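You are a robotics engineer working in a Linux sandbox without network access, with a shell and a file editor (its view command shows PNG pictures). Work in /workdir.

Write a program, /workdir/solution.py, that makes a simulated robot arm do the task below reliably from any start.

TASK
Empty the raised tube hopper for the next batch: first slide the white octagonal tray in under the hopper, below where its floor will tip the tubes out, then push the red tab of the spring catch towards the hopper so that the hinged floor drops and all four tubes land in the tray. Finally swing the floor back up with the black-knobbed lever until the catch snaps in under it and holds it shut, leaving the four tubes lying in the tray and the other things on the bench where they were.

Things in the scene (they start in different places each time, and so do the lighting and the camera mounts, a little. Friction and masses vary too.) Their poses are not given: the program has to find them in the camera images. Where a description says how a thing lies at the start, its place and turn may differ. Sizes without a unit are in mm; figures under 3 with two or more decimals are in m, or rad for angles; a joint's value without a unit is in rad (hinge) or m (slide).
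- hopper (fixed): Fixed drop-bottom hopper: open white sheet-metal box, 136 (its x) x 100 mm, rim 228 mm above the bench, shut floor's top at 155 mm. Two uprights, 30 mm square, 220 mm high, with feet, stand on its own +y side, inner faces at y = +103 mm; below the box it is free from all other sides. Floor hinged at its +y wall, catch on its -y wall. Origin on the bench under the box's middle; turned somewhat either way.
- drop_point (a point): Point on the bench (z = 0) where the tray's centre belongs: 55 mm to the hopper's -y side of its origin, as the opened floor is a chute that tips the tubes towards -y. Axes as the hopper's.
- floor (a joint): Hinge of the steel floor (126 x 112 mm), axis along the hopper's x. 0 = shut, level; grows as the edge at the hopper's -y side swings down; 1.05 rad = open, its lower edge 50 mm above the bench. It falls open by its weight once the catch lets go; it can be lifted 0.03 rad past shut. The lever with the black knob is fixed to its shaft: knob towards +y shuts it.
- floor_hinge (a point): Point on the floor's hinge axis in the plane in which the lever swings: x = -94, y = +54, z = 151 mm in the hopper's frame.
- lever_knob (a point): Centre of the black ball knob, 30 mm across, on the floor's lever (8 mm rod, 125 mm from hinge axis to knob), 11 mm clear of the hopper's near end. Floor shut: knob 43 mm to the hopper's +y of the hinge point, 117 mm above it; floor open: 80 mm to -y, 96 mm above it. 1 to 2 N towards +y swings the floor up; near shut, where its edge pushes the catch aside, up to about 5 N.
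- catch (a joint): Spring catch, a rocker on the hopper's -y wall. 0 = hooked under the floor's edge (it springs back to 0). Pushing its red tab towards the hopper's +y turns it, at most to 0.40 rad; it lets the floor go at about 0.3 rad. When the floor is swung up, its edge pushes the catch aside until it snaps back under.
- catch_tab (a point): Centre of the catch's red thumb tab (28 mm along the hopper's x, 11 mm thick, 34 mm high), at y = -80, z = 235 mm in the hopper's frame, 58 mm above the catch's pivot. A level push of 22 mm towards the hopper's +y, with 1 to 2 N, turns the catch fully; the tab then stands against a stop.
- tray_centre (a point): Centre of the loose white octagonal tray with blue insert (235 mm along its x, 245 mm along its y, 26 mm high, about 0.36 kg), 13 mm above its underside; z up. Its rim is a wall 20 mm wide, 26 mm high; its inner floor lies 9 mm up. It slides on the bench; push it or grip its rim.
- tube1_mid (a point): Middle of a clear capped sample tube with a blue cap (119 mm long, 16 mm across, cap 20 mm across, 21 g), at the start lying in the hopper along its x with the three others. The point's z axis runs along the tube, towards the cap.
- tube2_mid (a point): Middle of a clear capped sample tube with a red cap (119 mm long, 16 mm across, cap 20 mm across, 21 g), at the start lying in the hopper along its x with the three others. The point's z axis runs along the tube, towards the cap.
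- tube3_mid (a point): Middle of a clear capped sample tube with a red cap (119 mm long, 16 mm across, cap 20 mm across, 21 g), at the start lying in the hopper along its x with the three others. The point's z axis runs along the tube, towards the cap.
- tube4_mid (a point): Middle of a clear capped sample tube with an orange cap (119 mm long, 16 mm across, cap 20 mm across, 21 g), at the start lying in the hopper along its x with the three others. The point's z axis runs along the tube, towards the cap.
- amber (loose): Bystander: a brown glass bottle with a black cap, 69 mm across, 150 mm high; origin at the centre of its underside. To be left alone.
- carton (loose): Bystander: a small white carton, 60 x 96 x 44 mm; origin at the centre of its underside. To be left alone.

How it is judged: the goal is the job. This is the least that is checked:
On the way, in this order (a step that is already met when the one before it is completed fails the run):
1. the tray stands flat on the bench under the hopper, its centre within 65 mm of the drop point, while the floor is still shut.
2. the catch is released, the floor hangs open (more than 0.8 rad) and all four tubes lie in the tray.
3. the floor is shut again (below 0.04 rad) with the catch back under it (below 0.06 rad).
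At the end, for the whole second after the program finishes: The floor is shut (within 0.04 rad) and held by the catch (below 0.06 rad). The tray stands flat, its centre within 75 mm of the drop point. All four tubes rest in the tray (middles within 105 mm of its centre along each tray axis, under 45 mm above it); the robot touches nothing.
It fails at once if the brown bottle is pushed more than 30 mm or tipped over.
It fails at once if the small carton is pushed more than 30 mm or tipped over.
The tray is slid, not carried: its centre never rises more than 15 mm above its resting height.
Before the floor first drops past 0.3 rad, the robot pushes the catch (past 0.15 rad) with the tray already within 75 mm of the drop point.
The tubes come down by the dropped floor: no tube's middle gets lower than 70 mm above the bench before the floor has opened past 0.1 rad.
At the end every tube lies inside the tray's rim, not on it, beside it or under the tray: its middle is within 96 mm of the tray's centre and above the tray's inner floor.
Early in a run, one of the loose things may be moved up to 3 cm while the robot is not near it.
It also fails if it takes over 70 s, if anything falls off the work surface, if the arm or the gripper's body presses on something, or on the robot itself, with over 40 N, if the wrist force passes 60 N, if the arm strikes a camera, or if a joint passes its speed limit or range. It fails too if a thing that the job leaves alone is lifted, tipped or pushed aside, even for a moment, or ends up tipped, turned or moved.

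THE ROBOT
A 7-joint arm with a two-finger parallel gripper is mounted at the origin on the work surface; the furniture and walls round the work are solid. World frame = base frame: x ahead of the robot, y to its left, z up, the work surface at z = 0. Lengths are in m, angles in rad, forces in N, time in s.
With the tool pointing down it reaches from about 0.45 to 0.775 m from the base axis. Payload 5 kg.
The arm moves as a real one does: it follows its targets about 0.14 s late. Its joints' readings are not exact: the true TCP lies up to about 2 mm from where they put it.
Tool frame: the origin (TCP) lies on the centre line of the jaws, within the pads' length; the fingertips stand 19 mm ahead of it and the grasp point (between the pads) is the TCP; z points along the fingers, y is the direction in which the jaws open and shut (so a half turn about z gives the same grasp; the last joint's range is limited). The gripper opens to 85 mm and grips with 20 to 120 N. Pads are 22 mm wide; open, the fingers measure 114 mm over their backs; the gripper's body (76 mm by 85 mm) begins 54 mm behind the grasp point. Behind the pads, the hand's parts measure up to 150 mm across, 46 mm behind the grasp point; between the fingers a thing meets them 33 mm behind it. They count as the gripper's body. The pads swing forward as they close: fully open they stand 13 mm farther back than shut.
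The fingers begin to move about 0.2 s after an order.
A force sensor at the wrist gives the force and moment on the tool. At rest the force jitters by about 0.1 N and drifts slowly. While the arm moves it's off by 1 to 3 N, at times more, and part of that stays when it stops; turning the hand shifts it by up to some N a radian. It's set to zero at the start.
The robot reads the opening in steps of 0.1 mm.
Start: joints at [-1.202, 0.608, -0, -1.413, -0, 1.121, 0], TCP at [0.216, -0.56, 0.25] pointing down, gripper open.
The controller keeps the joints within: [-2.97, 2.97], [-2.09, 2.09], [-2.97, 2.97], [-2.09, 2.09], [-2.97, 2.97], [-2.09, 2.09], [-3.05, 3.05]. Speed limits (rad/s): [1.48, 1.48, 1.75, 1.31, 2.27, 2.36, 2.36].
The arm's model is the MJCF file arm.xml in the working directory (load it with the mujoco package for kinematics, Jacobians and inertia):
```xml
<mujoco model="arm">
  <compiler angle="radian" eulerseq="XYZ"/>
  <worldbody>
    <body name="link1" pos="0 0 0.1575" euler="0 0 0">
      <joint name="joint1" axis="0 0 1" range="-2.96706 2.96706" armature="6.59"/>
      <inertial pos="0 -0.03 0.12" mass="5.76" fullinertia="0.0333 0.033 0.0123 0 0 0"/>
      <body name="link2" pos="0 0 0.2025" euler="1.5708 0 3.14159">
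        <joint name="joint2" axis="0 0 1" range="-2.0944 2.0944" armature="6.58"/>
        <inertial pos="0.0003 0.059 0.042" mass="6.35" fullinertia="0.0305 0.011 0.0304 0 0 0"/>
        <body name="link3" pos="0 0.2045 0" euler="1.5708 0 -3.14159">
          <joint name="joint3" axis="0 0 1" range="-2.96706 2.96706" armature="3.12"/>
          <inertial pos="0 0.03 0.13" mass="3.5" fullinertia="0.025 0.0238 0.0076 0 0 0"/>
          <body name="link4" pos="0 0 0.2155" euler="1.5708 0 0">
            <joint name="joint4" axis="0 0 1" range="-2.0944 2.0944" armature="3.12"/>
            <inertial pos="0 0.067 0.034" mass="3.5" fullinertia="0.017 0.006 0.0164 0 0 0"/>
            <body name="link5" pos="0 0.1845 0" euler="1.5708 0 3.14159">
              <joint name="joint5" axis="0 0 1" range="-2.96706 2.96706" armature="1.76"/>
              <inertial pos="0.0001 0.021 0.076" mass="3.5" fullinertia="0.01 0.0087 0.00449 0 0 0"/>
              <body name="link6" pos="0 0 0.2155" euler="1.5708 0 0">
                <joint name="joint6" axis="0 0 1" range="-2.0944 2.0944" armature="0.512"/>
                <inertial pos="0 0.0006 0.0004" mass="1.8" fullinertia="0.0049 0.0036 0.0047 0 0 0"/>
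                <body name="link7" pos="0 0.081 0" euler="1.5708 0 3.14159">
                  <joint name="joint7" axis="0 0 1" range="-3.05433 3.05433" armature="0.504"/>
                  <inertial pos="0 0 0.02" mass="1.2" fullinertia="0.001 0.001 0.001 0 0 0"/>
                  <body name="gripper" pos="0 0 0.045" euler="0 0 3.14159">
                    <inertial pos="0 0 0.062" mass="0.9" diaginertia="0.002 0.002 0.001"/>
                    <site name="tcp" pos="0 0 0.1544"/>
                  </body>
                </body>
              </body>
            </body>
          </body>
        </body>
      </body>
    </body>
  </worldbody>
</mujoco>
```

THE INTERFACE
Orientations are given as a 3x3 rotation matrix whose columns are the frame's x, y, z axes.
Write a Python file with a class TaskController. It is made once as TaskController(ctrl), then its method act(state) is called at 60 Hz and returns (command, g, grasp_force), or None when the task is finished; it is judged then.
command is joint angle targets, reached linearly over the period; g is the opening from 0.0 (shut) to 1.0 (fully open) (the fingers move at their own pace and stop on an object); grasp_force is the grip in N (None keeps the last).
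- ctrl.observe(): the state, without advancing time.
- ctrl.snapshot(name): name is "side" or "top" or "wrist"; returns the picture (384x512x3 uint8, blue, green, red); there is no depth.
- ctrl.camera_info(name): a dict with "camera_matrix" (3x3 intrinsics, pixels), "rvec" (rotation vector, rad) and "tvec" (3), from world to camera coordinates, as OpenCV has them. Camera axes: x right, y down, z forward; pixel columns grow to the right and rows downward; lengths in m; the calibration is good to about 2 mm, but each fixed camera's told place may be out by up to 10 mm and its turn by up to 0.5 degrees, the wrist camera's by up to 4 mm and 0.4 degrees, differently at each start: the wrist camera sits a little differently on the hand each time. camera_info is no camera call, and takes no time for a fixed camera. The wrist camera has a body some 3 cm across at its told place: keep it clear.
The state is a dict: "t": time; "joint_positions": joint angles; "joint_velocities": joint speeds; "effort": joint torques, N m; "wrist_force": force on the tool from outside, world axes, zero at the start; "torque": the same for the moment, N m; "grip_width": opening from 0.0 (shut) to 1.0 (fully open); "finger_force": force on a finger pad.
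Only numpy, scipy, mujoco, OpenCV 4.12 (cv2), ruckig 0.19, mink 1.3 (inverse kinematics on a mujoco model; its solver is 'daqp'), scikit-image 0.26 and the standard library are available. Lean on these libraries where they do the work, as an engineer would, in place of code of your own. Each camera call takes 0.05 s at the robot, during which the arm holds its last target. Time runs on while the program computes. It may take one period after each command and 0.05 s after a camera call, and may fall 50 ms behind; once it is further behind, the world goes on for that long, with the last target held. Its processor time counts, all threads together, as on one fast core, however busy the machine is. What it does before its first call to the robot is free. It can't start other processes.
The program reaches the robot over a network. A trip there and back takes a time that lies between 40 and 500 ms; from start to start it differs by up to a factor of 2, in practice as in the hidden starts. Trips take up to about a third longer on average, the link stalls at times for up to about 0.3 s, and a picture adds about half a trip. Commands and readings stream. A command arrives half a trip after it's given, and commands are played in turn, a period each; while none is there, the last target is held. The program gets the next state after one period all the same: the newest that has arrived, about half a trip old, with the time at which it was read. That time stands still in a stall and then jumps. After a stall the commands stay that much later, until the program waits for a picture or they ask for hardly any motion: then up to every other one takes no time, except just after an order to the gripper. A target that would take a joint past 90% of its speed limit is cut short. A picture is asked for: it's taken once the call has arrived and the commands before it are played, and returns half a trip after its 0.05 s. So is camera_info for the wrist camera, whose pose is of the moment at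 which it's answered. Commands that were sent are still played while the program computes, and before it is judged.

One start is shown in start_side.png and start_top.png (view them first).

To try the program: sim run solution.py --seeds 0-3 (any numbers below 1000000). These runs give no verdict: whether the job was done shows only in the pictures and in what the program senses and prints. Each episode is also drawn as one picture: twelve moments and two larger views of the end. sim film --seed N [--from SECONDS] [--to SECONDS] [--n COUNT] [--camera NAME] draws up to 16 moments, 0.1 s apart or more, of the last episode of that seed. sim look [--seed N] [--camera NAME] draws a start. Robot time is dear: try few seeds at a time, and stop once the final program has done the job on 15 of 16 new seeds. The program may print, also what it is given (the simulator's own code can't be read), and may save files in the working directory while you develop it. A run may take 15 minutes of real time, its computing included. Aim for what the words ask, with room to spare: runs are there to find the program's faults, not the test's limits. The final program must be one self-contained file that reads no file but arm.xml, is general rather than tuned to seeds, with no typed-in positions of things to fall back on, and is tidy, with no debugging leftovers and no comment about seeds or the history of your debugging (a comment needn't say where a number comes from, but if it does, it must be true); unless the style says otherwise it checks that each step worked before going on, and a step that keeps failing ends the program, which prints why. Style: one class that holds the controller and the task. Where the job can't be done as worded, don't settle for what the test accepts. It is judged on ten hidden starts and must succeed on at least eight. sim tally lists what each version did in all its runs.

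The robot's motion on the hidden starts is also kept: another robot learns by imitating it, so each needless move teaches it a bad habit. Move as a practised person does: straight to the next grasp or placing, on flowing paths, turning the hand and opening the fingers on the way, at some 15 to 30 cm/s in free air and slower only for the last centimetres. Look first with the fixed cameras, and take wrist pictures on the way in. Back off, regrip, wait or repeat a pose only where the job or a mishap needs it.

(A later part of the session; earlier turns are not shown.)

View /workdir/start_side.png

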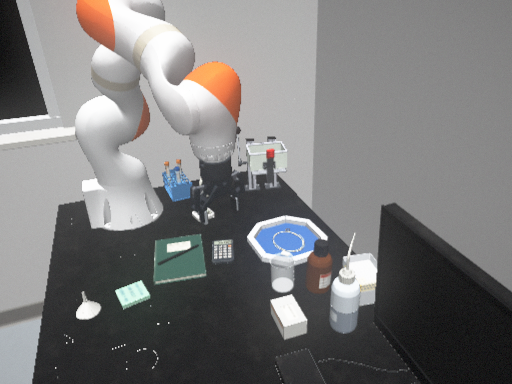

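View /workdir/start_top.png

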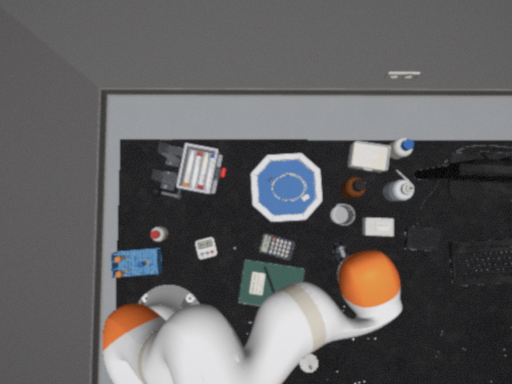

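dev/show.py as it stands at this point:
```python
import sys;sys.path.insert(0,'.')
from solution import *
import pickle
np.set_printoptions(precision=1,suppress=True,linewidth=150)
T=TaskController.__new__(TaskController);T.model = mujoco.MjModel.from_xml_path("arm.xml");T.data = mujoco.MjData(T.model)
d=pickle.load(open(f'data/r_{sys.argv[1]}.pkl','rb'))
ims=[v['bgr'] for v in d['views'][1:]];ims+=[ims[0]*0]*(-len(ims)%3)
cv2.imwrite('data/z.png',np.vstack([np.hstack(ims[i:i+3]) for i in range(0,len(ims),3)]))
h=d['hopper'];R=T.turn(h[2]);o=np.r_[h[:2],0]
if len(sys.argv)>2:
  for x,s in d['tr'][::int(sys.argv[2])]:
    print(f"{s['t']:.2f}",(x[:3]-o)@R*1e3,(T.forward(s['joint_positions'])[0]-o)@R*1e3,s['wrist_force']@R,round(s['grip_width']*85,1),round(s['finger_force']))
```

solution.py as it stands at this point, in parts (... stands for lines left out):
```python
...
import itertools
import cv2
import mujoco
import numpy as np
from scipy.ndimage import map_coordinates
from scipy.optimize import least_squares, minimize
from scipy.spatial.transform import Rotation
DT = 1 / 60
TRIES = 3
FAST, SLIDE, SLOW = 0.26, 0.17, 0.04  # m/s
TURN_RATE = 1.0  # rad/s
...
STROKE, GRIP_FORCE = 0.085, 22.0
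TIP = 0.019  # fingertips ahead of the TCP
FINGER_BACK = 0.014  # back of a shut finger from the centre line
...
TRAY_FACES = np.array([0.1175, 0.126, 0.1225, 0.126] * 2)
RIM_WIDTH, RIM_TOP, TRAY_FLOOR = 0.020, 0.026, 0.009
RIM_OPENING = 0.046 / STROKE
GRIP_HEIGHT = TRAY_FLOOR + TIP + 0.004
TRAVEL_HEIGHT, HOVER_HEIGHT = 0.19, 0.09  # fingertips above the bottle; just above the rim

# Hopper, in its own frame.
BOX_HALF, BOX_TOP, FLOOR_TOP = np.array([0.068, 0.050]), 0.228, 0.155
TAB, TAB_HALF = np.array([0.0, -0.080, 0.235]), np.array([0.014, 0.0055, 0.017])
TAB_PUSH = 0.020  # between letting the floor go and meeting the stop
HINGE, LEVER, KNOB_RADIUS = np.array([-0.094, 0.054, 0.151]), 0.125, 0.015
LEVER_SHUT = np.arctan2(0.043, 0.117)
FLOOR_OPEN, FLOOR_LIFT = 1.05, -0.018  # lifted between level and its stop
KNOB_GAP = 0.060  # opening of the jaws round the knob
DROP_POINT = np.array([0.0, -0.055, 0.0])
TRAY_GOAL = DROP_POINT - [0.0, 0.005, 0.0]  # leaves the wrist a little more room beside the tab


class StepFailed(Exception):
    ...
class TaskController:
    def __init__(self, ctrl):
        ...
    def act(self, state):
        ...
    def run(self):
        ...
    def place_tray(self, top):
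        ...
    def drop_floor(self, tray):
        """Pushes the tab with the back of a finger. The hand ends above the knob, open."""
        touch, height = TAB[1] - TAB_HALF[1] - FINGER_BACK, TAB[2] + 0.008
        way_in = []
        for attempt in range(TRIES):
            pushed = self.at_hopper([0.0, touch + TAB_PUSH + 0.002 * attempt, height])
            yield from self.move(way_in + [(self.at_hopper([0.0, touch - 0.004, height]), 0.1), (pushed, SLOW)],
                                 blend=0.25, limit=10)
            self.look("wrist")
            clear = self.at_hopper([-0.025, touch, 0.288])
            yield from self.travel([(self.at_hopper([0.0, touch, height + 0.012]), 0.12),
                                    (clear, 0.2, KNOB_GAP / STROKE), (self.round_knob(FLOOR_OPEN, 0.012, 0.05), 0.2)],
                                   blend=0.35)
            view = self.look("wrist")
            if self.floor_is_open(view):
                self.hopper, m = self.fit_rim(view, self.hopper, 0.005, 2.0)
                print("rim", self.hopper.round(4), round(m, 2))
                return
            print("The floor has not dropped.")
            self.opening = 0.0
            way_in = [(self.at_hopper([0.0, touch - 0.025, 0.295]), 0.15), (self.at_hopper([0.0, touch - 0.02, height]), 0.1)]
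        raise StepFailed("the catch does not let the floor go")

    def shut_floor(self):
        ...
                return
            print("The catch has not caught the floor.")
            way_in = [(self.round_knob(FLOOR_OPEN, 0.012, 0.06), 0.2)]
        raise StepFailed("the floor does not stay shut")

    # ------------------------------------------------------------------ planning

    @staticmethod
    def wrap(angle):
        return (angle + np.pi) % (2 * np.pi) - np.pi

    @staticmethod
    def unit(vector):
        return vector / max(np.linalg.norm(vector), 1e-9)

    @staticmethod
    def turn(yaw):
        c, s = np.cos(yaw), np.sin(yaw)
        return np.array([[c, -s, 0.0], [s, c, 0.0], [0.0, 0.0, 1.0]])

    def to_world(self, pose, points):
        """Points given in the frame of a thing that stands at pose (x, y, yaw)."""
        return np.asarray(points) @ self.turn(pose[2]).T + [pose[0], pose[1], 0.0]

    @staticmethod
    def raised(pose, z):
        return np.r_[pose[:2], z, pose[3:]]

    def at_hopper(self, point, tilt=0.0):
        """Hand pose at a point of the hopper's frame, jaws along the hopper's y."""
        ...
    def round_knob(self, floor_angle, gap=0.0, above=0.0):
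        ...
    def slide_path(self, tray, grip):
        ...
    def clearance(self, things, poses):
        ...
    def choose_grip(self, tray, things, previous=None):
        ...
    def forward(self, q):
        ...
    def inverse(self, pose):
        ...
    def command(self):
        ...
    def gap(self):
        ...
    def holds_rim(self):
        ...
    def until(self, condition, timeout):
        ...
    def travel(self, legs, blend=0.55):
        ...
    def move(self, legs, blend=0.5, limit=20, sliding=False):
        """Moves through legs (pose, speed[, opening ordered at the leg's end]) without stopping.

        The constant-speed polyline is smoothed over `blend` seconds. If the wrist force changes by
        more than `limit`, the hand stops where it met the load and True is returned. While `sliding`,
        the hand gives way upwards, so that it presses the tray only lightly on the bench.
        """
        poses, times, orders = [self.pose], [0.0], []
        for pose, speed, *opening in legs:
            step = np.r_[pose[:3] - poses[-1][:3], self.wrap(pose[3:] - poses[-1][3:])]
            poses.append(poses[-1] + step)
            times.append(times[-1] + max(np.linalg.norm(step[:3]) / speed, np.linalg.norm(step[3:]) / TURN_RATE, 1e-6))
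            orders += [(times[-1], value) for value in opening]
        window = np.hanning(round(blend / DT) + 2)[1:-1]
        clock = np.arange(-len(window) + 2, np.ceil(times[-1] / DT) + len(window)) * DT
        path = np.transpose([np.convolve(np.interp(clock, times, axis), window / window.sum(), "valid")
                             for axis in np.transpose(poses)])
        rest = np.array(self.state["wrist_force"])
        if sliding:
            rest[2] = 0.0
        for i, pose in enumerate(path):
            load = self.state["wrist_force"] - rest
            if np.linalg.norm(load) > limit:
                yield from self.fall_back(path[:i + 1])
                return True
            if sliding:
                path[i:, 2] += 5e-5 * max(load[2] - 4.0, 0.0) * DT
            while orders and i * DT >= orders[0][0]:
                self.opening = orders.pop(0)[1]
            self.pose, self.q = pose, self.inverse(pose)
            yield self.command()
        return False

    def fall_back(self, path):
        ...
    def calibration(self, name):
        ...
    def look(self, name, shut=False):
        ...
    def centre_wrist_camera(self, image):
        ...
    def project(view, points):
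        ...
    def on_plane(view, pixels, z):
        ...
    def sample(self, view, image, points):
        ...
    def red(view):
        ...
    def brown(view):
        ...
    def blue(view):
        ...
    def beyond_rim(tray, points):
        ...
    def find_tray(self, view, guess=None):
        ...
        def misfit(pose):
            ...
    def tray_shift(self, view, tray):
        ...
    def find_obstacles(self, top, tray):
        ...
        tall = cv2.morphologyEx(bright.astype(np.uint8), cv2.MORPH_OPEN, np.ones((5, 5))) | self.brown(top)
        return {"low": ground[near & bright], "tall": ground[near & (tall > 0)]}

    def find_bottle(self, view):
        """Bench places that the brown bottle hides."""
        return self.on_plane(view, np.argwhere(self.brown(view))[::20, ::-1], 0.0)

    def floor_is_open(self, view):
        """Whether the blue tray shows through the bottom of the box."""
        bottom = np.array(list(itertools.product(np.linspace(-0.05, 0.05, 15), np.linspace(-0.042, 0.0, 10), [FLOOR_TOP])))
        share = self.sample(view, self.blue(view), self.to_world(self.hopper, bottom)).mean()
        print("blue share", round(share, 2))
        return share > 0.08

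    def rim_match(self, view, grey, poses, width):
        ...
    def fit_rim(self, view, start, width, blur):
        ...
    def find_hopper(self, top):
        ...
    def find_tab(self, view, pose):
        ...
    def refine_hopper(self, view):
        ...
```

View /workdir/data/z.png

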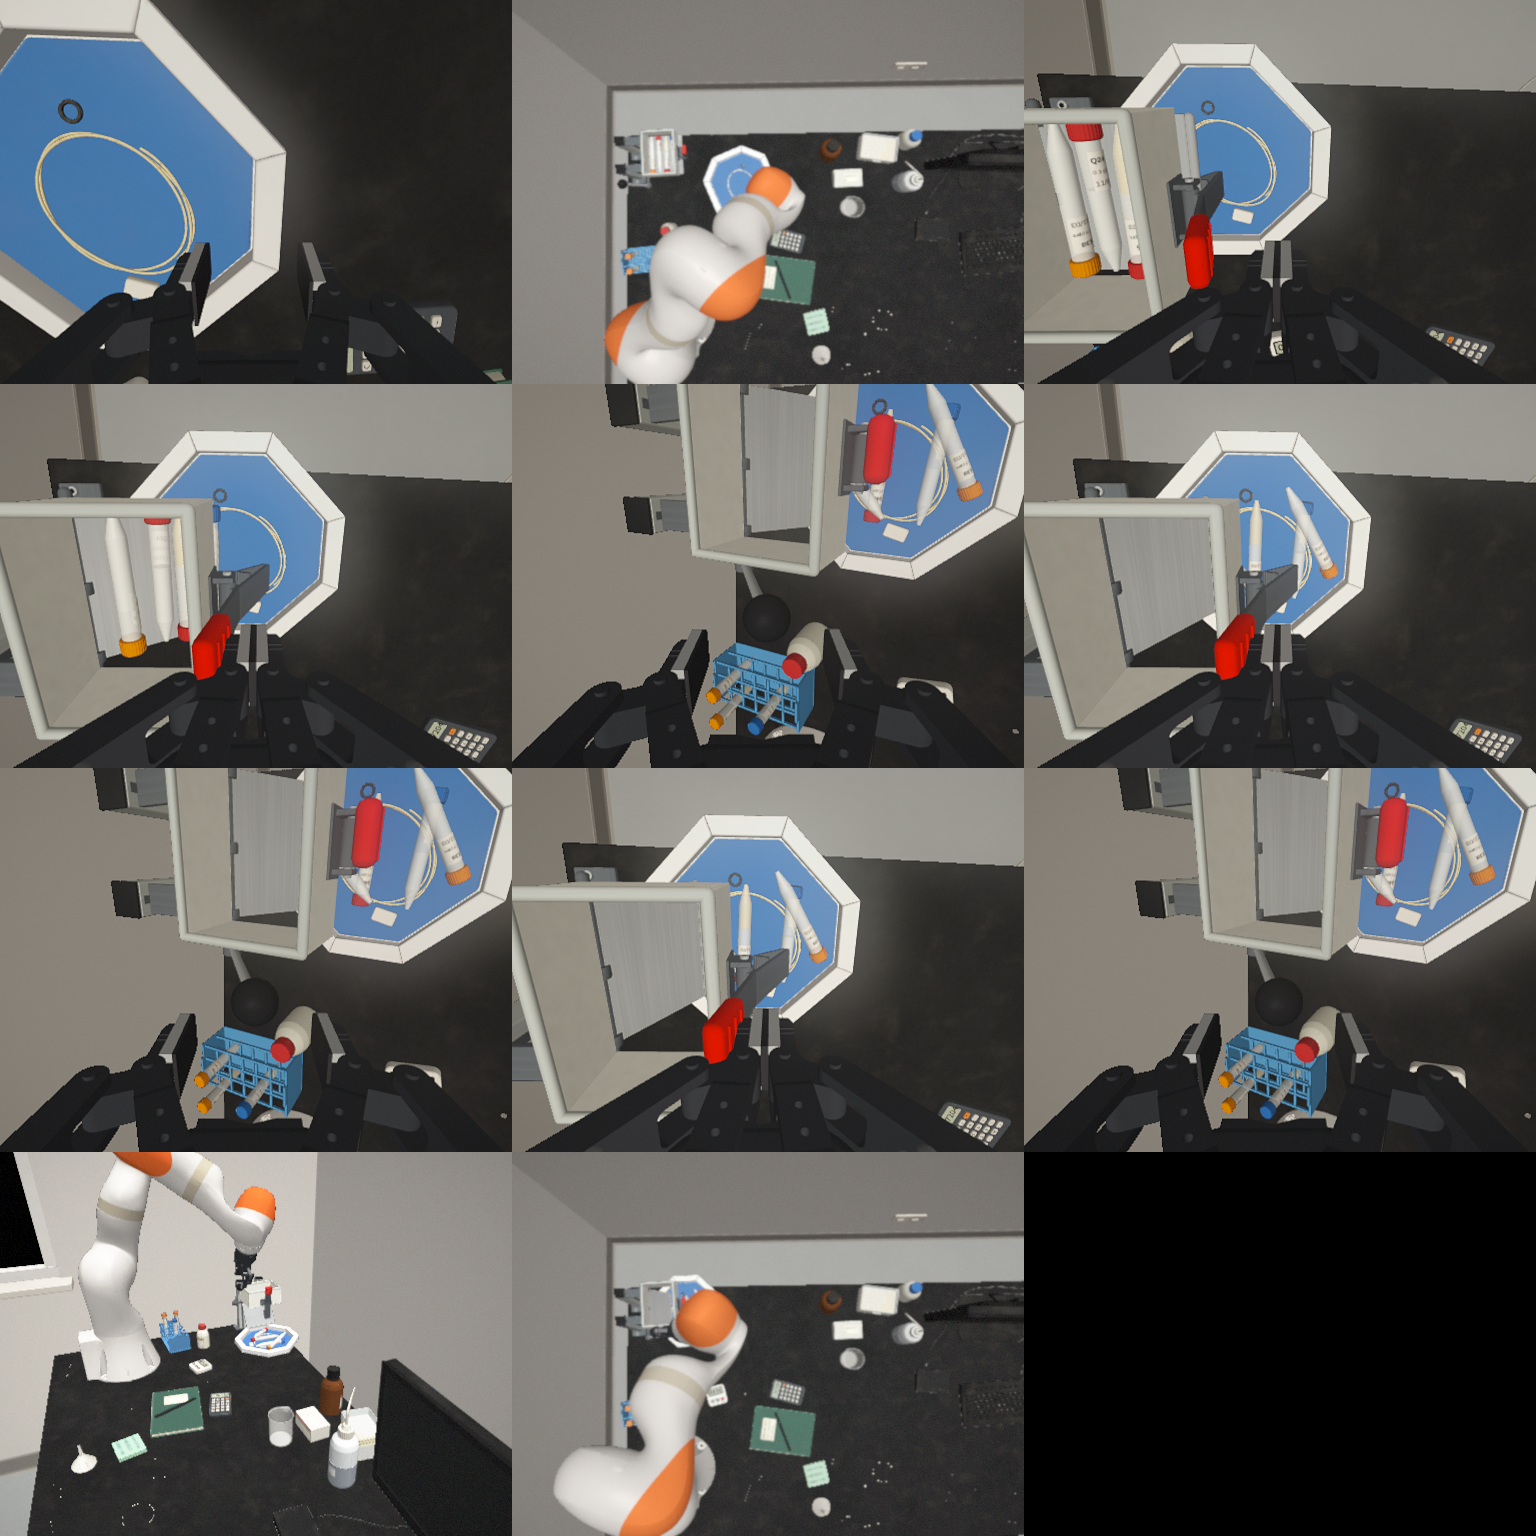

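```bash
cd /workdir; python - <<'E'
s=open('solution.py').read()
s=s.replace('''            if self.floor_is_open(view):
                self.hopper, m''','''            if self.box_is_empty(view):
                self.hopper, m''')
s=s.replace('''    def floor_is_open(self, view):''','''    @staticmethod
    def caps(view):
        """Mask of the red and orange tube caps."""
        hue, saturation, value = cv2.split(view["hsv"])
        return (((hue < 22) | (hue > 172)) & (saturation > 115) & (value > 60)).astype(np.uint8)

    def box_is_empty(self, view):
        """Whether no cap shows where the tubes lie on the shut floor, seen from above the open lever."""
        layer = list(itertools.product(np.linspace(-0.064, 0.064, 65), np.linspace(-0.02, 0.046, 34), [FLOOR_TOP + 0.012]))
        share = self.sample(view, self.caps(view), self.to_world(self.hopper, layer)).mean()
        print("cap share", round(share, 4))
        return share < 0.01

    def floor_is_open(self, view):''')
open('solution.py','w').write(s)
E
cat solution.py dev/hook.py > dev/dbg.py; sim run dev/dbg.py --seeds 1; python dev/show.py 356535 4 | awk '$1>10'
```

View /workdir/data/z.png

```text
seed 1: ran (15.19 s, 0.15 s of it while the program computed)
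  peaks (forces smoothed over 0.04 s; joint_speed as a share of its limit): {'wrist_N': 28.59, 'joint_speed': 0.42}
  printed:
    tray [ 0.45  -0.207  2.011] [ 0.457 -0.215  0.415]
    topmatch [0.64 0.75 0.61 0.01 0.   0.   0.01 0.44] [-0.006  0.004  0.   ]
    hopper [0.544  0.0253 0.0453] [0.5409 0.0247 0.0599] [0.5412 0.0196 0.0599] 0.48
    topmatch [0.46 0.   0.   0.26 0.88 1.   0.88 1.  ] [-0.002  0.004  0.   ]
    The tray is 5 mm from the drop point.
    cap share 0.0
    rim [0.5429 0.0239 0.0613] 0.57
    Stopped: the hand ran into something
    log 356535
seed 1 drawn, picture: /workdir/pics/film_10_1.png
1 run
10.04 [-96.  -49.8 286.4] [-85.1 -59.  286. ] [2.8 3.6 0.5] 60.0 0
10.29 [-96.  -49.7 286.2] [-95.6 -50.3 286.3] [2.8 3.5 0.1] 60.0 0
10.36 [-95.9 -48.2 284. ] [-95.8 -50.  286.4] [2.5 3.9 0.2] 60.0 0
10.42 [-95.6 -44.1 277.9] [-95.9 -49.9 286.4] [2.5 4.  0.2] 60.0 0
10.49 [-95.2 -38.7 269.8] [-95.9 -49.6 286.1] [2.6 3.4 0.9] 60.0 0
10.56 [-94.9 -33.1 261.5] [-95.9 -48.3 284.1] [2.1 2.6 0.8] 60.0 0
10.62 [-94.5 -27.5 253.3] [-95.5 -45.3 279.6] [3.4 2.7 0.2] 60.0 0
10.69 [-94.2 -22.3 247.1] [-95.2 -40.9 273. ] [2.1 2.8 0.7] 60.0 0
10.76 [-94.  -17.7 245.5] [-94.9 -35.7 265.4] [ 1.8  4.5 -0.4] 60.0 0
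10.82 [-94.  -13.4 247.5] [-94.5 -30.3 257.6] [1.7 5.3 0.1] 60.0 0
10.89 [-94.   -8.5 251.1] [-94.3 -25.1 251.3] [ 2.3  4.4 -1.6] 60.0 0
10.96 [-94.   -2.4 256.1] [-94.2 -20.2 248.1] [ 2.4  4.4 -0.2] 60.0 0
11.03 [-94.    4.4 261.3] [-94.1 -15.7 248. ] [ 1.8  3.1 -1. ] 60.0 0
11.09 [-94.   11.7 266. ] [-94.1 -11.  250.2] [ 1.4  0.4 -0.1] 60.0 1
11.16 [-94.   19.3 270.1] [-94.   -5.4 254.1] [ 2.7  1.1 -0.4] 60.0 1
11.22 [-94.   27.2 273.6] [-93.9   1.  258.7] [ 3.5  3.7 -0.5] 60.0 0
11.29 [-94.   35.4 276.4] [-94.    8.1 263.3] [ 2.7  4.2 -0.6] 60.0 0
11.36 [-94.   43.8 278.6] [-94.1  15.5 267.5] [ 3.4  4.2 -0.8] 60.0 0
11.43 [-94.   52.3 280.1] [-94.1  23.2 271.3] [ 2.8  3.8 -2. ] 60.0 1
11.49 [-94.   60.9 281. ] [-94.1  31.2 274.4] [ 2.9  3.6 -1.5] 60.0 1
11.56 [-94.   69.5 281.1] [-94.1  39.4 276.9] [ 2.5  3.7 -0.8] 60.0 1
11.62 [-94.   78.  280.7] [-94.1  47.8 278.7] [ 2.6  3.4 -1. ] 60.0 1
11.69 [-94.   85.1 279.9] [-94.1  56.3 279.9] [ 2.4  4.2 -1.9] 60.0 1
11.76 [-94.   89.1 279.3] [-94.1  64.9 280.5] [ 3.9  3.7 -0.6] 60.0 1
11.82 [-94.   91.2 278.8] [-94.1  73.3 280.4] [ 3.6  5.5 -0.6] 60.0 1
11.89 [-94.   93.2 278.3] [-94.1  80.6 280. ] [ 2.9  6.8 -0.4] 60.0 1
11.96 [-94.   95.1 277.9] [-94.1  85.8 279.4] [ 4.6  3.5 -3.6] 60.0 2
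12.03 [-94.   97.1 277.4] [-94.   89.2 278.9] [ 4.8  2.1 -4.5] 60.0 2
12.09 [-94.   99.  276.9] [-94.   91.6 278.4] [ 5.2  1.7 -5.8] 60.0 2
12.16 [-94.  100.9 276.3] [-94.   93.7 278. ] [ 5.3  1.1 -6. ] 60.0 3
12.22 [-94.  102.8 275.7] [-93.9  95.5 277.5] [ 5.8  0.4 -5.6] 60.0 3
12.29 [-94.  104.7 275. ] [-93.9  97.6 277. ] [ 5.8  0.5 -5.6] 60.0 3
12.36 [-94.  106.6 274.3] [-93.9  99.7 276.5] [ 4.3  3.3 -3.1] 60.0 1
12.43 [-94.  108.4 273.6] [-94.  101.7 275.9] [2.8 5.  0. ] 60.0 0
12.48 [-94.  110.3 272.9] [-94.  103.4 275.4] [1.9 6.4 0.5] 60.0 0
12.56 [-94.  112.2 272.3] [-94.  105.6 274.6] [2.7 6.  0.4] 60.0 0
12.62 [-94.  113.6 271.8] [-94.  107.5 274. ] [2.4 6.3 0.3] 60.0 0
12.69 [-94.  114.2 271.6] [-94.  109.3 273.3] [2.1 5.2 1.4] 60.0 1
12.76 [-94.  114.2 271.5] [-94.  111.1 272.6] [1.9 5.3 1.4] 60.0 1
13.02 [-94.  114.  271.5] [-93.9 112.8 271.8] [  0.9 -18.4  14.2] 60.1 12
13.07 [-94.  112.7 271.6] [-93.9 112.8 271.8] [  0.7 -18.2  14.5] 60.1 12
13.15 [-94.  109.8 273. ] [-93.9 112.8 271.8] [  0.6 -18.5  14.5] 60.1 12
13.22 [-94.  107.2 278.3] [-93.9 112.6 271.8] [  1.1 -15.8  14.4] 60.1 11
13.28 [-94.  106.3 288.2] [-93.9 111.9 271.9] [ 1.7 -2.9  8.4] 60.1 5
13.35 [-94.  106.9 280.5] [-94.  110.6 273.1] [ 3.2  5.  -3.3] 60.0 1
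13.42 [-94.  109.1 273.8] [-94.1 108.5 277.1] [ 2.   4.  -3.8] 60.0 1
13.48 [-94.  111.4 271.9] [-93.9 107.3 282.1] [2.2 5.5 3.8] 60.0 0
```

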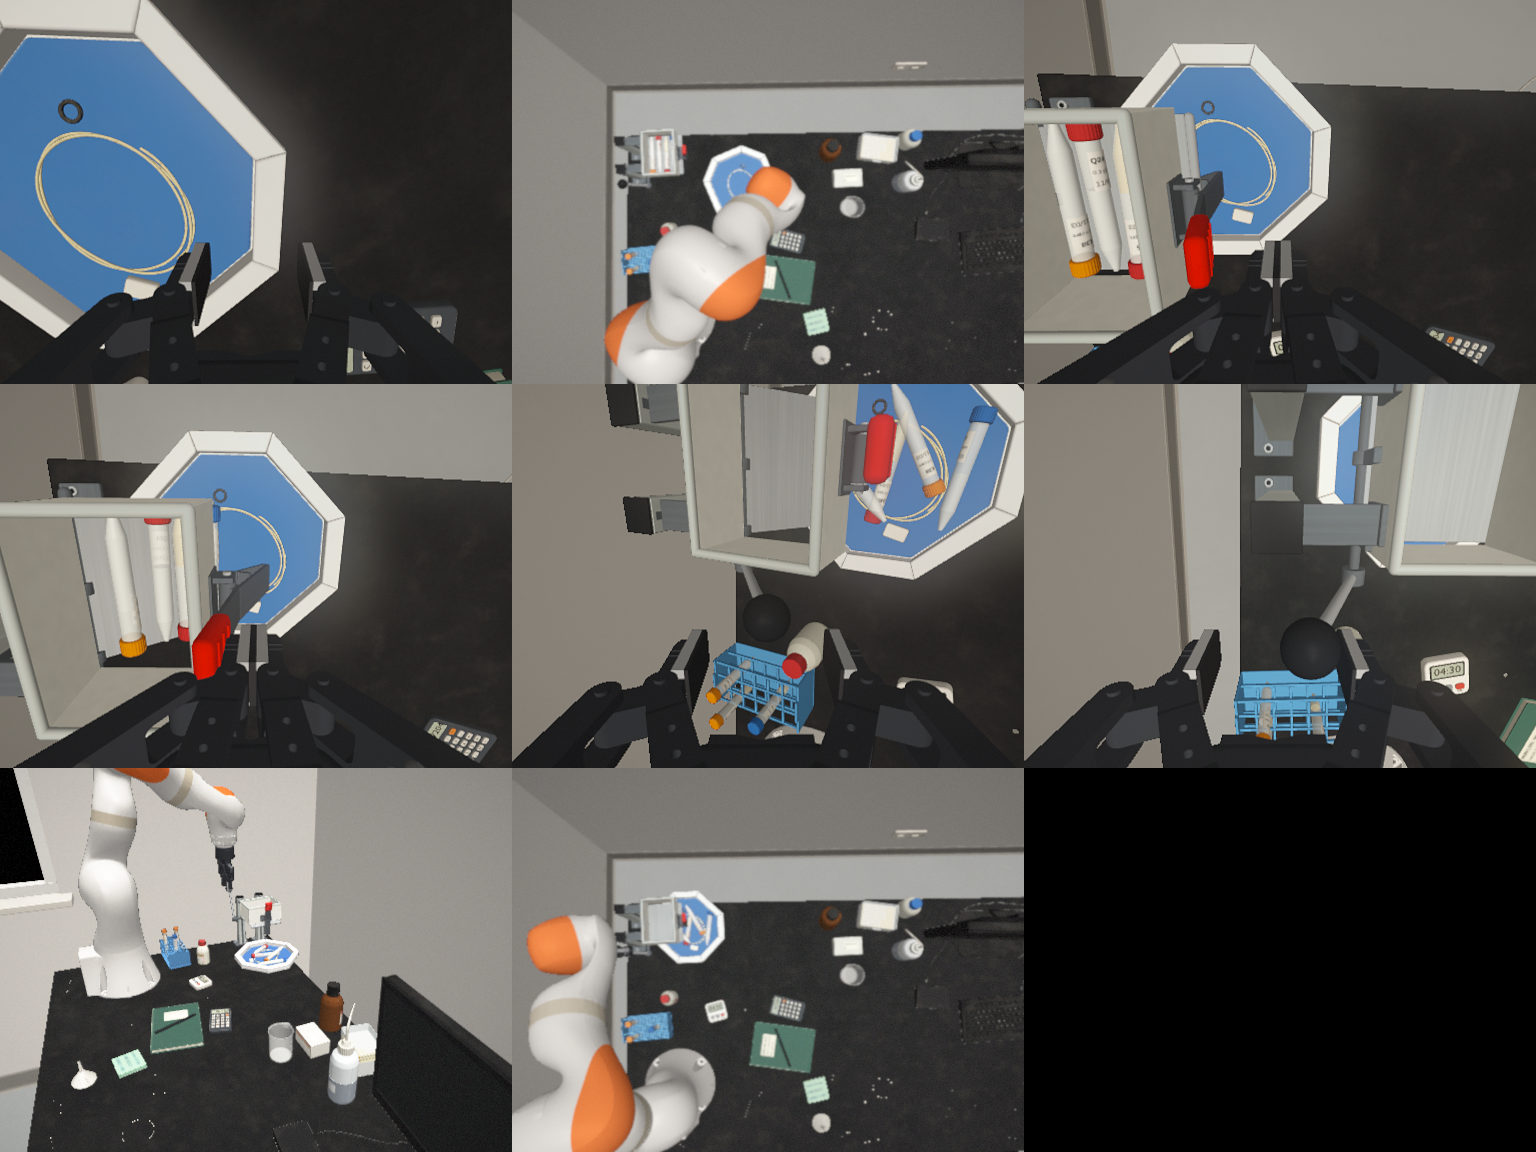

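```bash
cd /workdir; python - <<'E'
s=open('solution.py').read()
s=s.replace('''                self.hopper, m = self.fit_rim(view, self.hopper, 0.005, 2.0)
                print("rim", self.hopper.round(4), round(m, 2))''','''                h, m = self.fit_rim(view, self.hopper, 0.005, 2.0)
                print("rim", h.round(4), round(m, 2))''')
s=s.replace('1.05, -0.018','1.05, -0.008')
s=s.replace('''            load = self.state["wrist_force"] - rest
            if np.linalg.norm(load) > limit:''','''            force = self.state["wrist_force"]
            if np.linalg.norm(force - rest) > limit and np.linalg.norm(force) > np.linalg.norm(rest):''').replace('max(load[2] - 4.0','max(force[2] - 4.0')
open('solution.py','w').write(s)
E
cat > dev/sum.py <<'E'
import sys;sys.path.insert(0,'.')
from solution import *
import pickle
np.set_printoptions(precision=1,suppress=True,linewidth=170)
T=TaskController.__new__(TaskController);T.model = mujoco.MjModel.from_xml_path("arm.xml");T.data = mujoco.MjData(T.model)
rows=[]
for k in sys.argv[1:]:
    d=pickle.load(open(f'data/r_{k}.pkl','rb'));V=d['views']
    w=[v for v in V if v['name']=='wrist'];kn=[v for v in w if v['pose'][4]>.3]
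    top=V[-1];c=T.project(top,np.r_[d['hopper'][:2],0.1]).astype(int);t=cv2.resize(top['bgr'][c[1]-60:c[1]+60,c[0]-60:c[0]+100],(512,384),interpolation=cv2.INTER_CUBIC)
    rows.append(cv2.resize(np.hstack([w[0]['bgr'],kn[-1]['bgr'] if kn else t,w[-1]['bgr'],t]),None,fx=.8,fy=.8,interpolation=cv2.INTER_AREA))
    h=d['hopper'];R=T.turn(h[2]);o=np.r_[h[:2],0]
    P=np.array([(T.forward(s['joint_positions'])[0]-o)@R*1e3 for x,s in d['tr']]);F=np.array([s['wrist_force']@R for x,s in d['tr']]);C=np.array([(x[:3]-o)@R*1e3 for x,s in d['tr']]);ff=np.array([s['finger_force'] for x,s in d['tr']])
    low=P[:,2]<36;print(k,'rim Fz',F[low,2].min().round(1),F[low,2].max().round(1),'Fxy',np.abs(F[low,:2]).max().round(1))
    tab=np.where((abs(P[:,0])<6)&(abs(P[:,2]-243)<1.5)&(P[:,1]>-110))[0]
    if len(tab):print('  tab end y',P[tab,1].max().round(1),'ff max',ff[tab].max().round(1),'dF',F[tab[np.argmax(ff[tab])]]-F[tab[0]])
    lv=np.where((P[:,0]<-85)&(P[:,1]>80))[0]
    if len(lv):
        lv=lv[:np.argmax(P[lv,1])+3];print('  lever',' '.join(f'{P[i,1]:.0f}:{ff[i]:.1f}' for i in lv[::3]),'| last',ff[lv[-1]].round(1))
    up=(P[:,2]>45)&(P[:,2]<235)&(P[:,1]>-200)&(abs(P[:,0])<40);print('  rise ptp',np.ptp(F[up],axis=0) if up.any() else None)
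cv2.imwrite('data/z.png',np.vstack(rows))
E
cat solution.py dev/hook.py > dev/dbg.py; sim run dev/dbg.py --seeds 2,3,11,23 | tee data/out.txt; python dev/sum.py $(awk '$1=="log"{print $2}' data/out.txt)
```

View /workdir/data/z.png

```text
seed 2: ran (16.23 s, 0.25 s of it while the program computed)
  peaks (forces smoothed over 0.04 s; joint_speed as a share of its limit): {'wrist_N': 5.57, 'joint_speed': 0.36}
  printed:
    tray [ 0.515 -0.261 -0.152] [ 0.518 -0.256 -0.143]
    topmatch [0.72 0.74 0.74 0.43 0.   0.   0.   0.02] [0.01  0.004 0.   ]
    hopper [ 0.5639 -0.032   0.2795] [ 0.5585 -0.026   0.2928] [ 0.5604 -0.0323  0.2928] 0.58
    topmatch [1.   0.59 0.   0.   0.95 0.8  1.   0.99] [-0.002  0.002  0.   ]
    The tray is 4 mm from the drop point.
    cap share 0.0
    rim [ 0.56   -0.0279  0.2954] 0.67
    blue share 0.0
    Done: the tubes are in the tray and the floor is latched.
    log 346314
seed 3: ran (4.41 s, 0.27 s of it while the program computed)
  peaks (forces smoothed over 0.04 s; joint_speed as a share of its limit): {'wrist_N': 1.63, 'joint_speed': 0.29}
  printed:
    Stopped: the tray is not to be seen
    log 361099
seed 11: ran (14.74 s, 0.32 s of it while the program computed)
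  peaks (forces smoothed over 0.04 s; joint_speed as a share of its limit): {'wrist_N': 6.17, 'joint_speed': 0.42}
  printed:
    tray [ 0.474 -0.394  1.427] [ 0.481 -0.391 -0.154]
    topmatch [0.7  0.72 0.68 0.75 0.44 0.   0.   0.24] [-0.008 -0.008  0.   ]
    hopper [ 0.5116 -0.1143 -0.2177] [ 0.5135 -0.1153 -0.2156] [ 0.5124 -0.1201 -0.2156] 0.51
    topmatch [0.48 0.   0.   0.03 0.95 1.   0.99 1.  ] [-2.08166817e-17  4.00000000e-03  0.00000000e+00]
    The tray is 5 mm from the drop point.
    cap share 0.0
    rim [ 0.5146 -0.116  -0.2084] 0.61
    blue share 0.0
    Done: the tubes are in the tray and the floor is latched.
    log 333958
seed 23: ran (15.55 s, 0.28 s of it while the program computed)
  peaks (forces smoothed over 0.04 s; joint_speed as a share of its limit): {'wrist_N': 6.56, 'joint_speed': 0.38}
  printed:
    tray [ 0.458 -0.395  2.862] [ 0.468 -0.407  2.886]
    topmatch [0.69 0.   0.06 0.3  0.67 0.65 0.73 0.64] [-2.08166817e-17 -8.00000000e-03  0.00000000e+00]
    hopper [ 0.5415 -0.0737  0.1418] [ 0.5342 -0.0657  0.1647] [ 0.5354 -0.0729  0.1647] 0.59
    topmatch [1.   1.   1.   0.99 0.65 0.   0.   0.79] [-0.002  0.004  0.   ]
    The tray is 4 mm from the drop point.
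    cap share 0.0
    rim [ 0.5373 -0.0699  0.1584] 0.7
    blue share 0.0
    Done: the tubes are in the tray and the floor is latched.
    log 342688
seed 2 drawn, picture: /workdir/pics/film_14_2.png
seed 3 drawn, picture: /workdir/pics/film_14_3.png
seed 11 drawn, picture: /workdir/pics/film_14_11.png
seed 23 drawn, picture: /workdir/pics/film_14_23.png
4 run
346314 rim Fz -2.4 7.8 Fxy 5.7
  tab end y -79.7 ff max 1.1 dF [-0.8 -1.7  0.5]
  lever 80:0.7 85:0.7 88:1.3 90:1.5 92:1.6 93:1.6 95:1.7 96:1.9 98:2.0 99:2.1 101:2.2 102:1.4 103:0.8 105:0.4 106:0.0 108:0.0 109:0.0 113:0.6 113:0.6 113:0.6 113:0.6 | last 0.6
  rise ptp [3.5 3.7 4.3]
Traceback (most recent call last):
  File "/workdir/dev/sum.py", line 14, in <module>
    low=P[:,2]<36;print(k,'rim Fz',F[low,2].min().round(1),F[low,2].max().round(1),'Fxy',np.abs(F[low,:2]).max().round(1))
                                   ~~~~~~~~~~~~^^
ValueError: zero-size array to reduction operation minimum which has no identity
```

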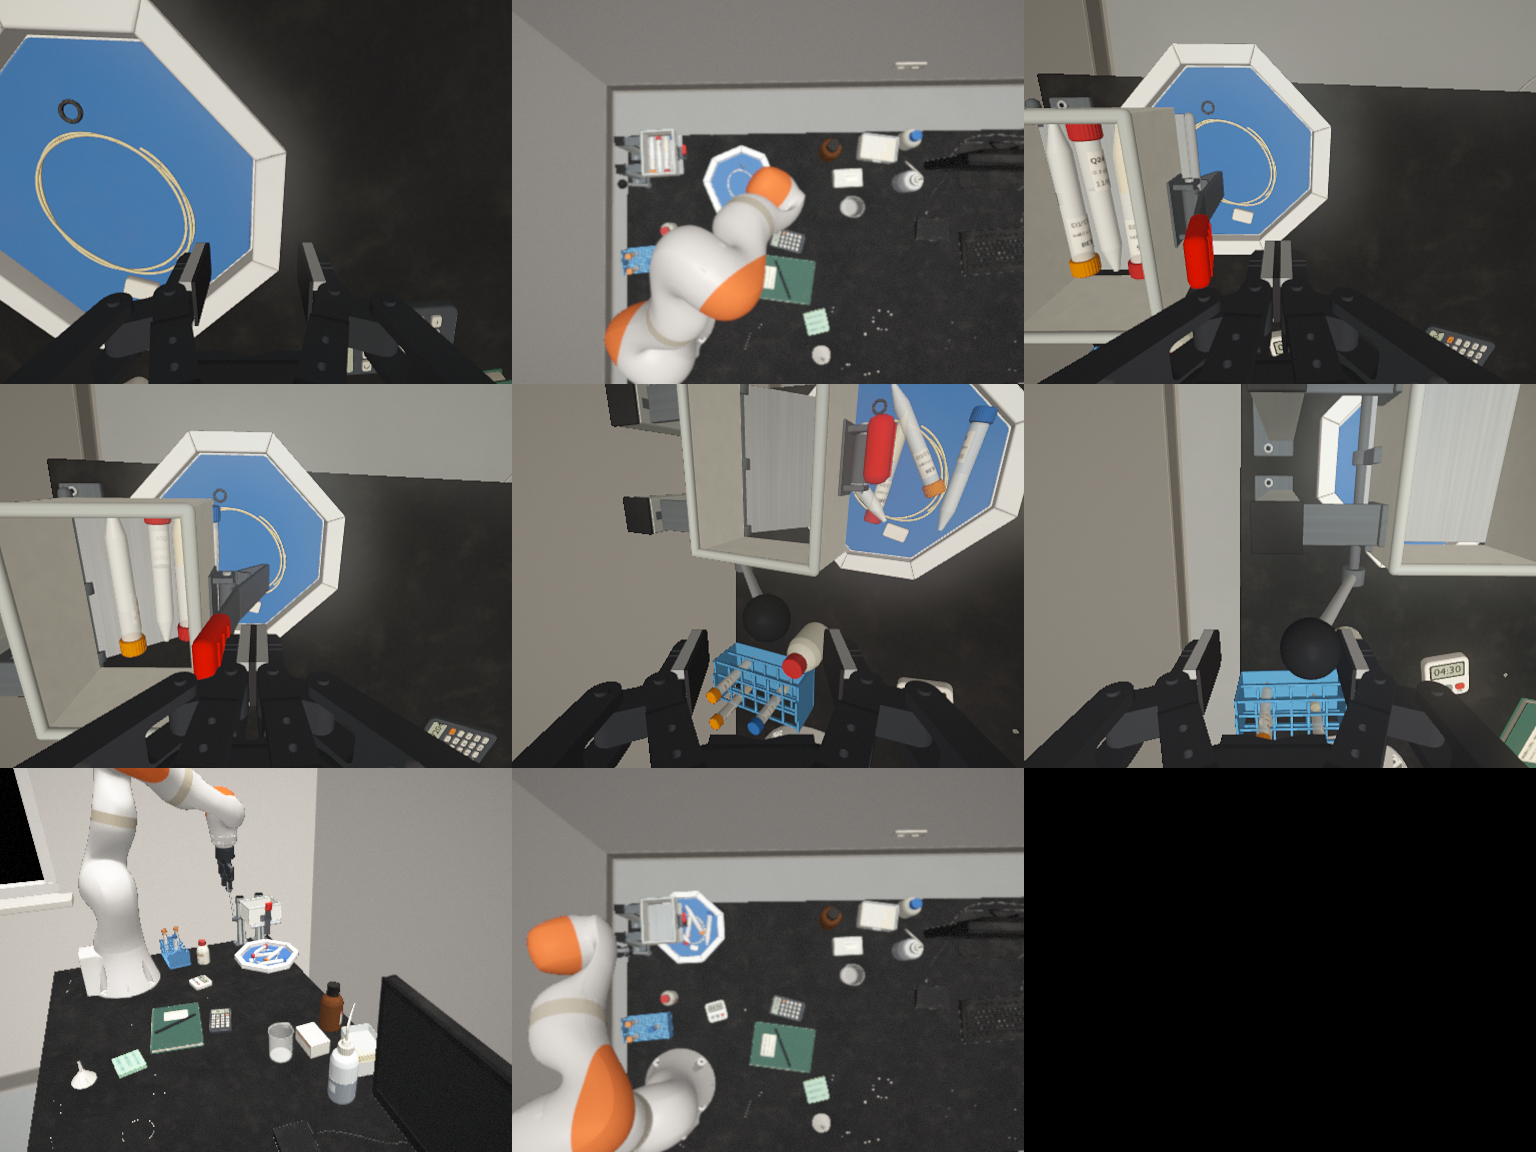

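```bash
cd /workdir; sed -i 's/^    low=P\[:,2\]<36;print/    low=P[:,2]<36\n    if not low.any():continue\n    print/' dev/sum.py; python dev/sum.py $(awk '$1=="log"{print $2}' data/out.txt)
```

View /workdir/data/z.png

```text
346314 rim Fz -2.4 7.8 Fxy 5.7
  tab end y -79.7 ff max 1.1 dF [-0.8 -1.7  0.5]
  lever 80:0.7 85:0.7 88:1.3 90:1.5 92:1.6 93:1.6 95:1.7 96:1.9 98:2.0 99:2.1 101:2.2 102:1.4 103:0.8 105:0.4 106:0.0 108:0.0 109:0.0 113:0.6 113:0.6 113:0.6 113:0.6 | last 0.6
  rise ptp [3.5 3.7 4.3]
333958 rim Fz -1.9 21.8 Fxy 6.7
  tab end y -79.7 ff max 1.4 dF [ 0.3 -2.8  3.2]
  lever 80:0.7 85:0.7 88:1.5 90:1.6 92:1.7 93:1.8 95:1.9 96:2.0 98:2.2 99:2.3 101:2.2 102:1.2 103:0.7 105:0.2 106:0.0 108:0.0 109:0.0 111:0.0 113:0.6 113:0.6 113:0.5 | last 0.5
  rise ptp [3.  2.8 4.5]
342688 rim Fz -1.7 21.9 Fxy 7.8
  tab end y -79.7 ff max 1.4 dF [-0.8 -2.9  2.8]
  lever 80:0.7 84:0.7 88:1.6 90:1.8 92:1.9 93:2.0 95:2.2 96:2.4 98:2.6 99:2.8 101:1.9 102:1.2 103:0.6 105:0.0 106:0.0 108:0.0 109:0.0 110:0.8 113:0.6 113:0.6 113:0.6 | last 0.6
  rise ptp [3.4 2.5 4. ]
```

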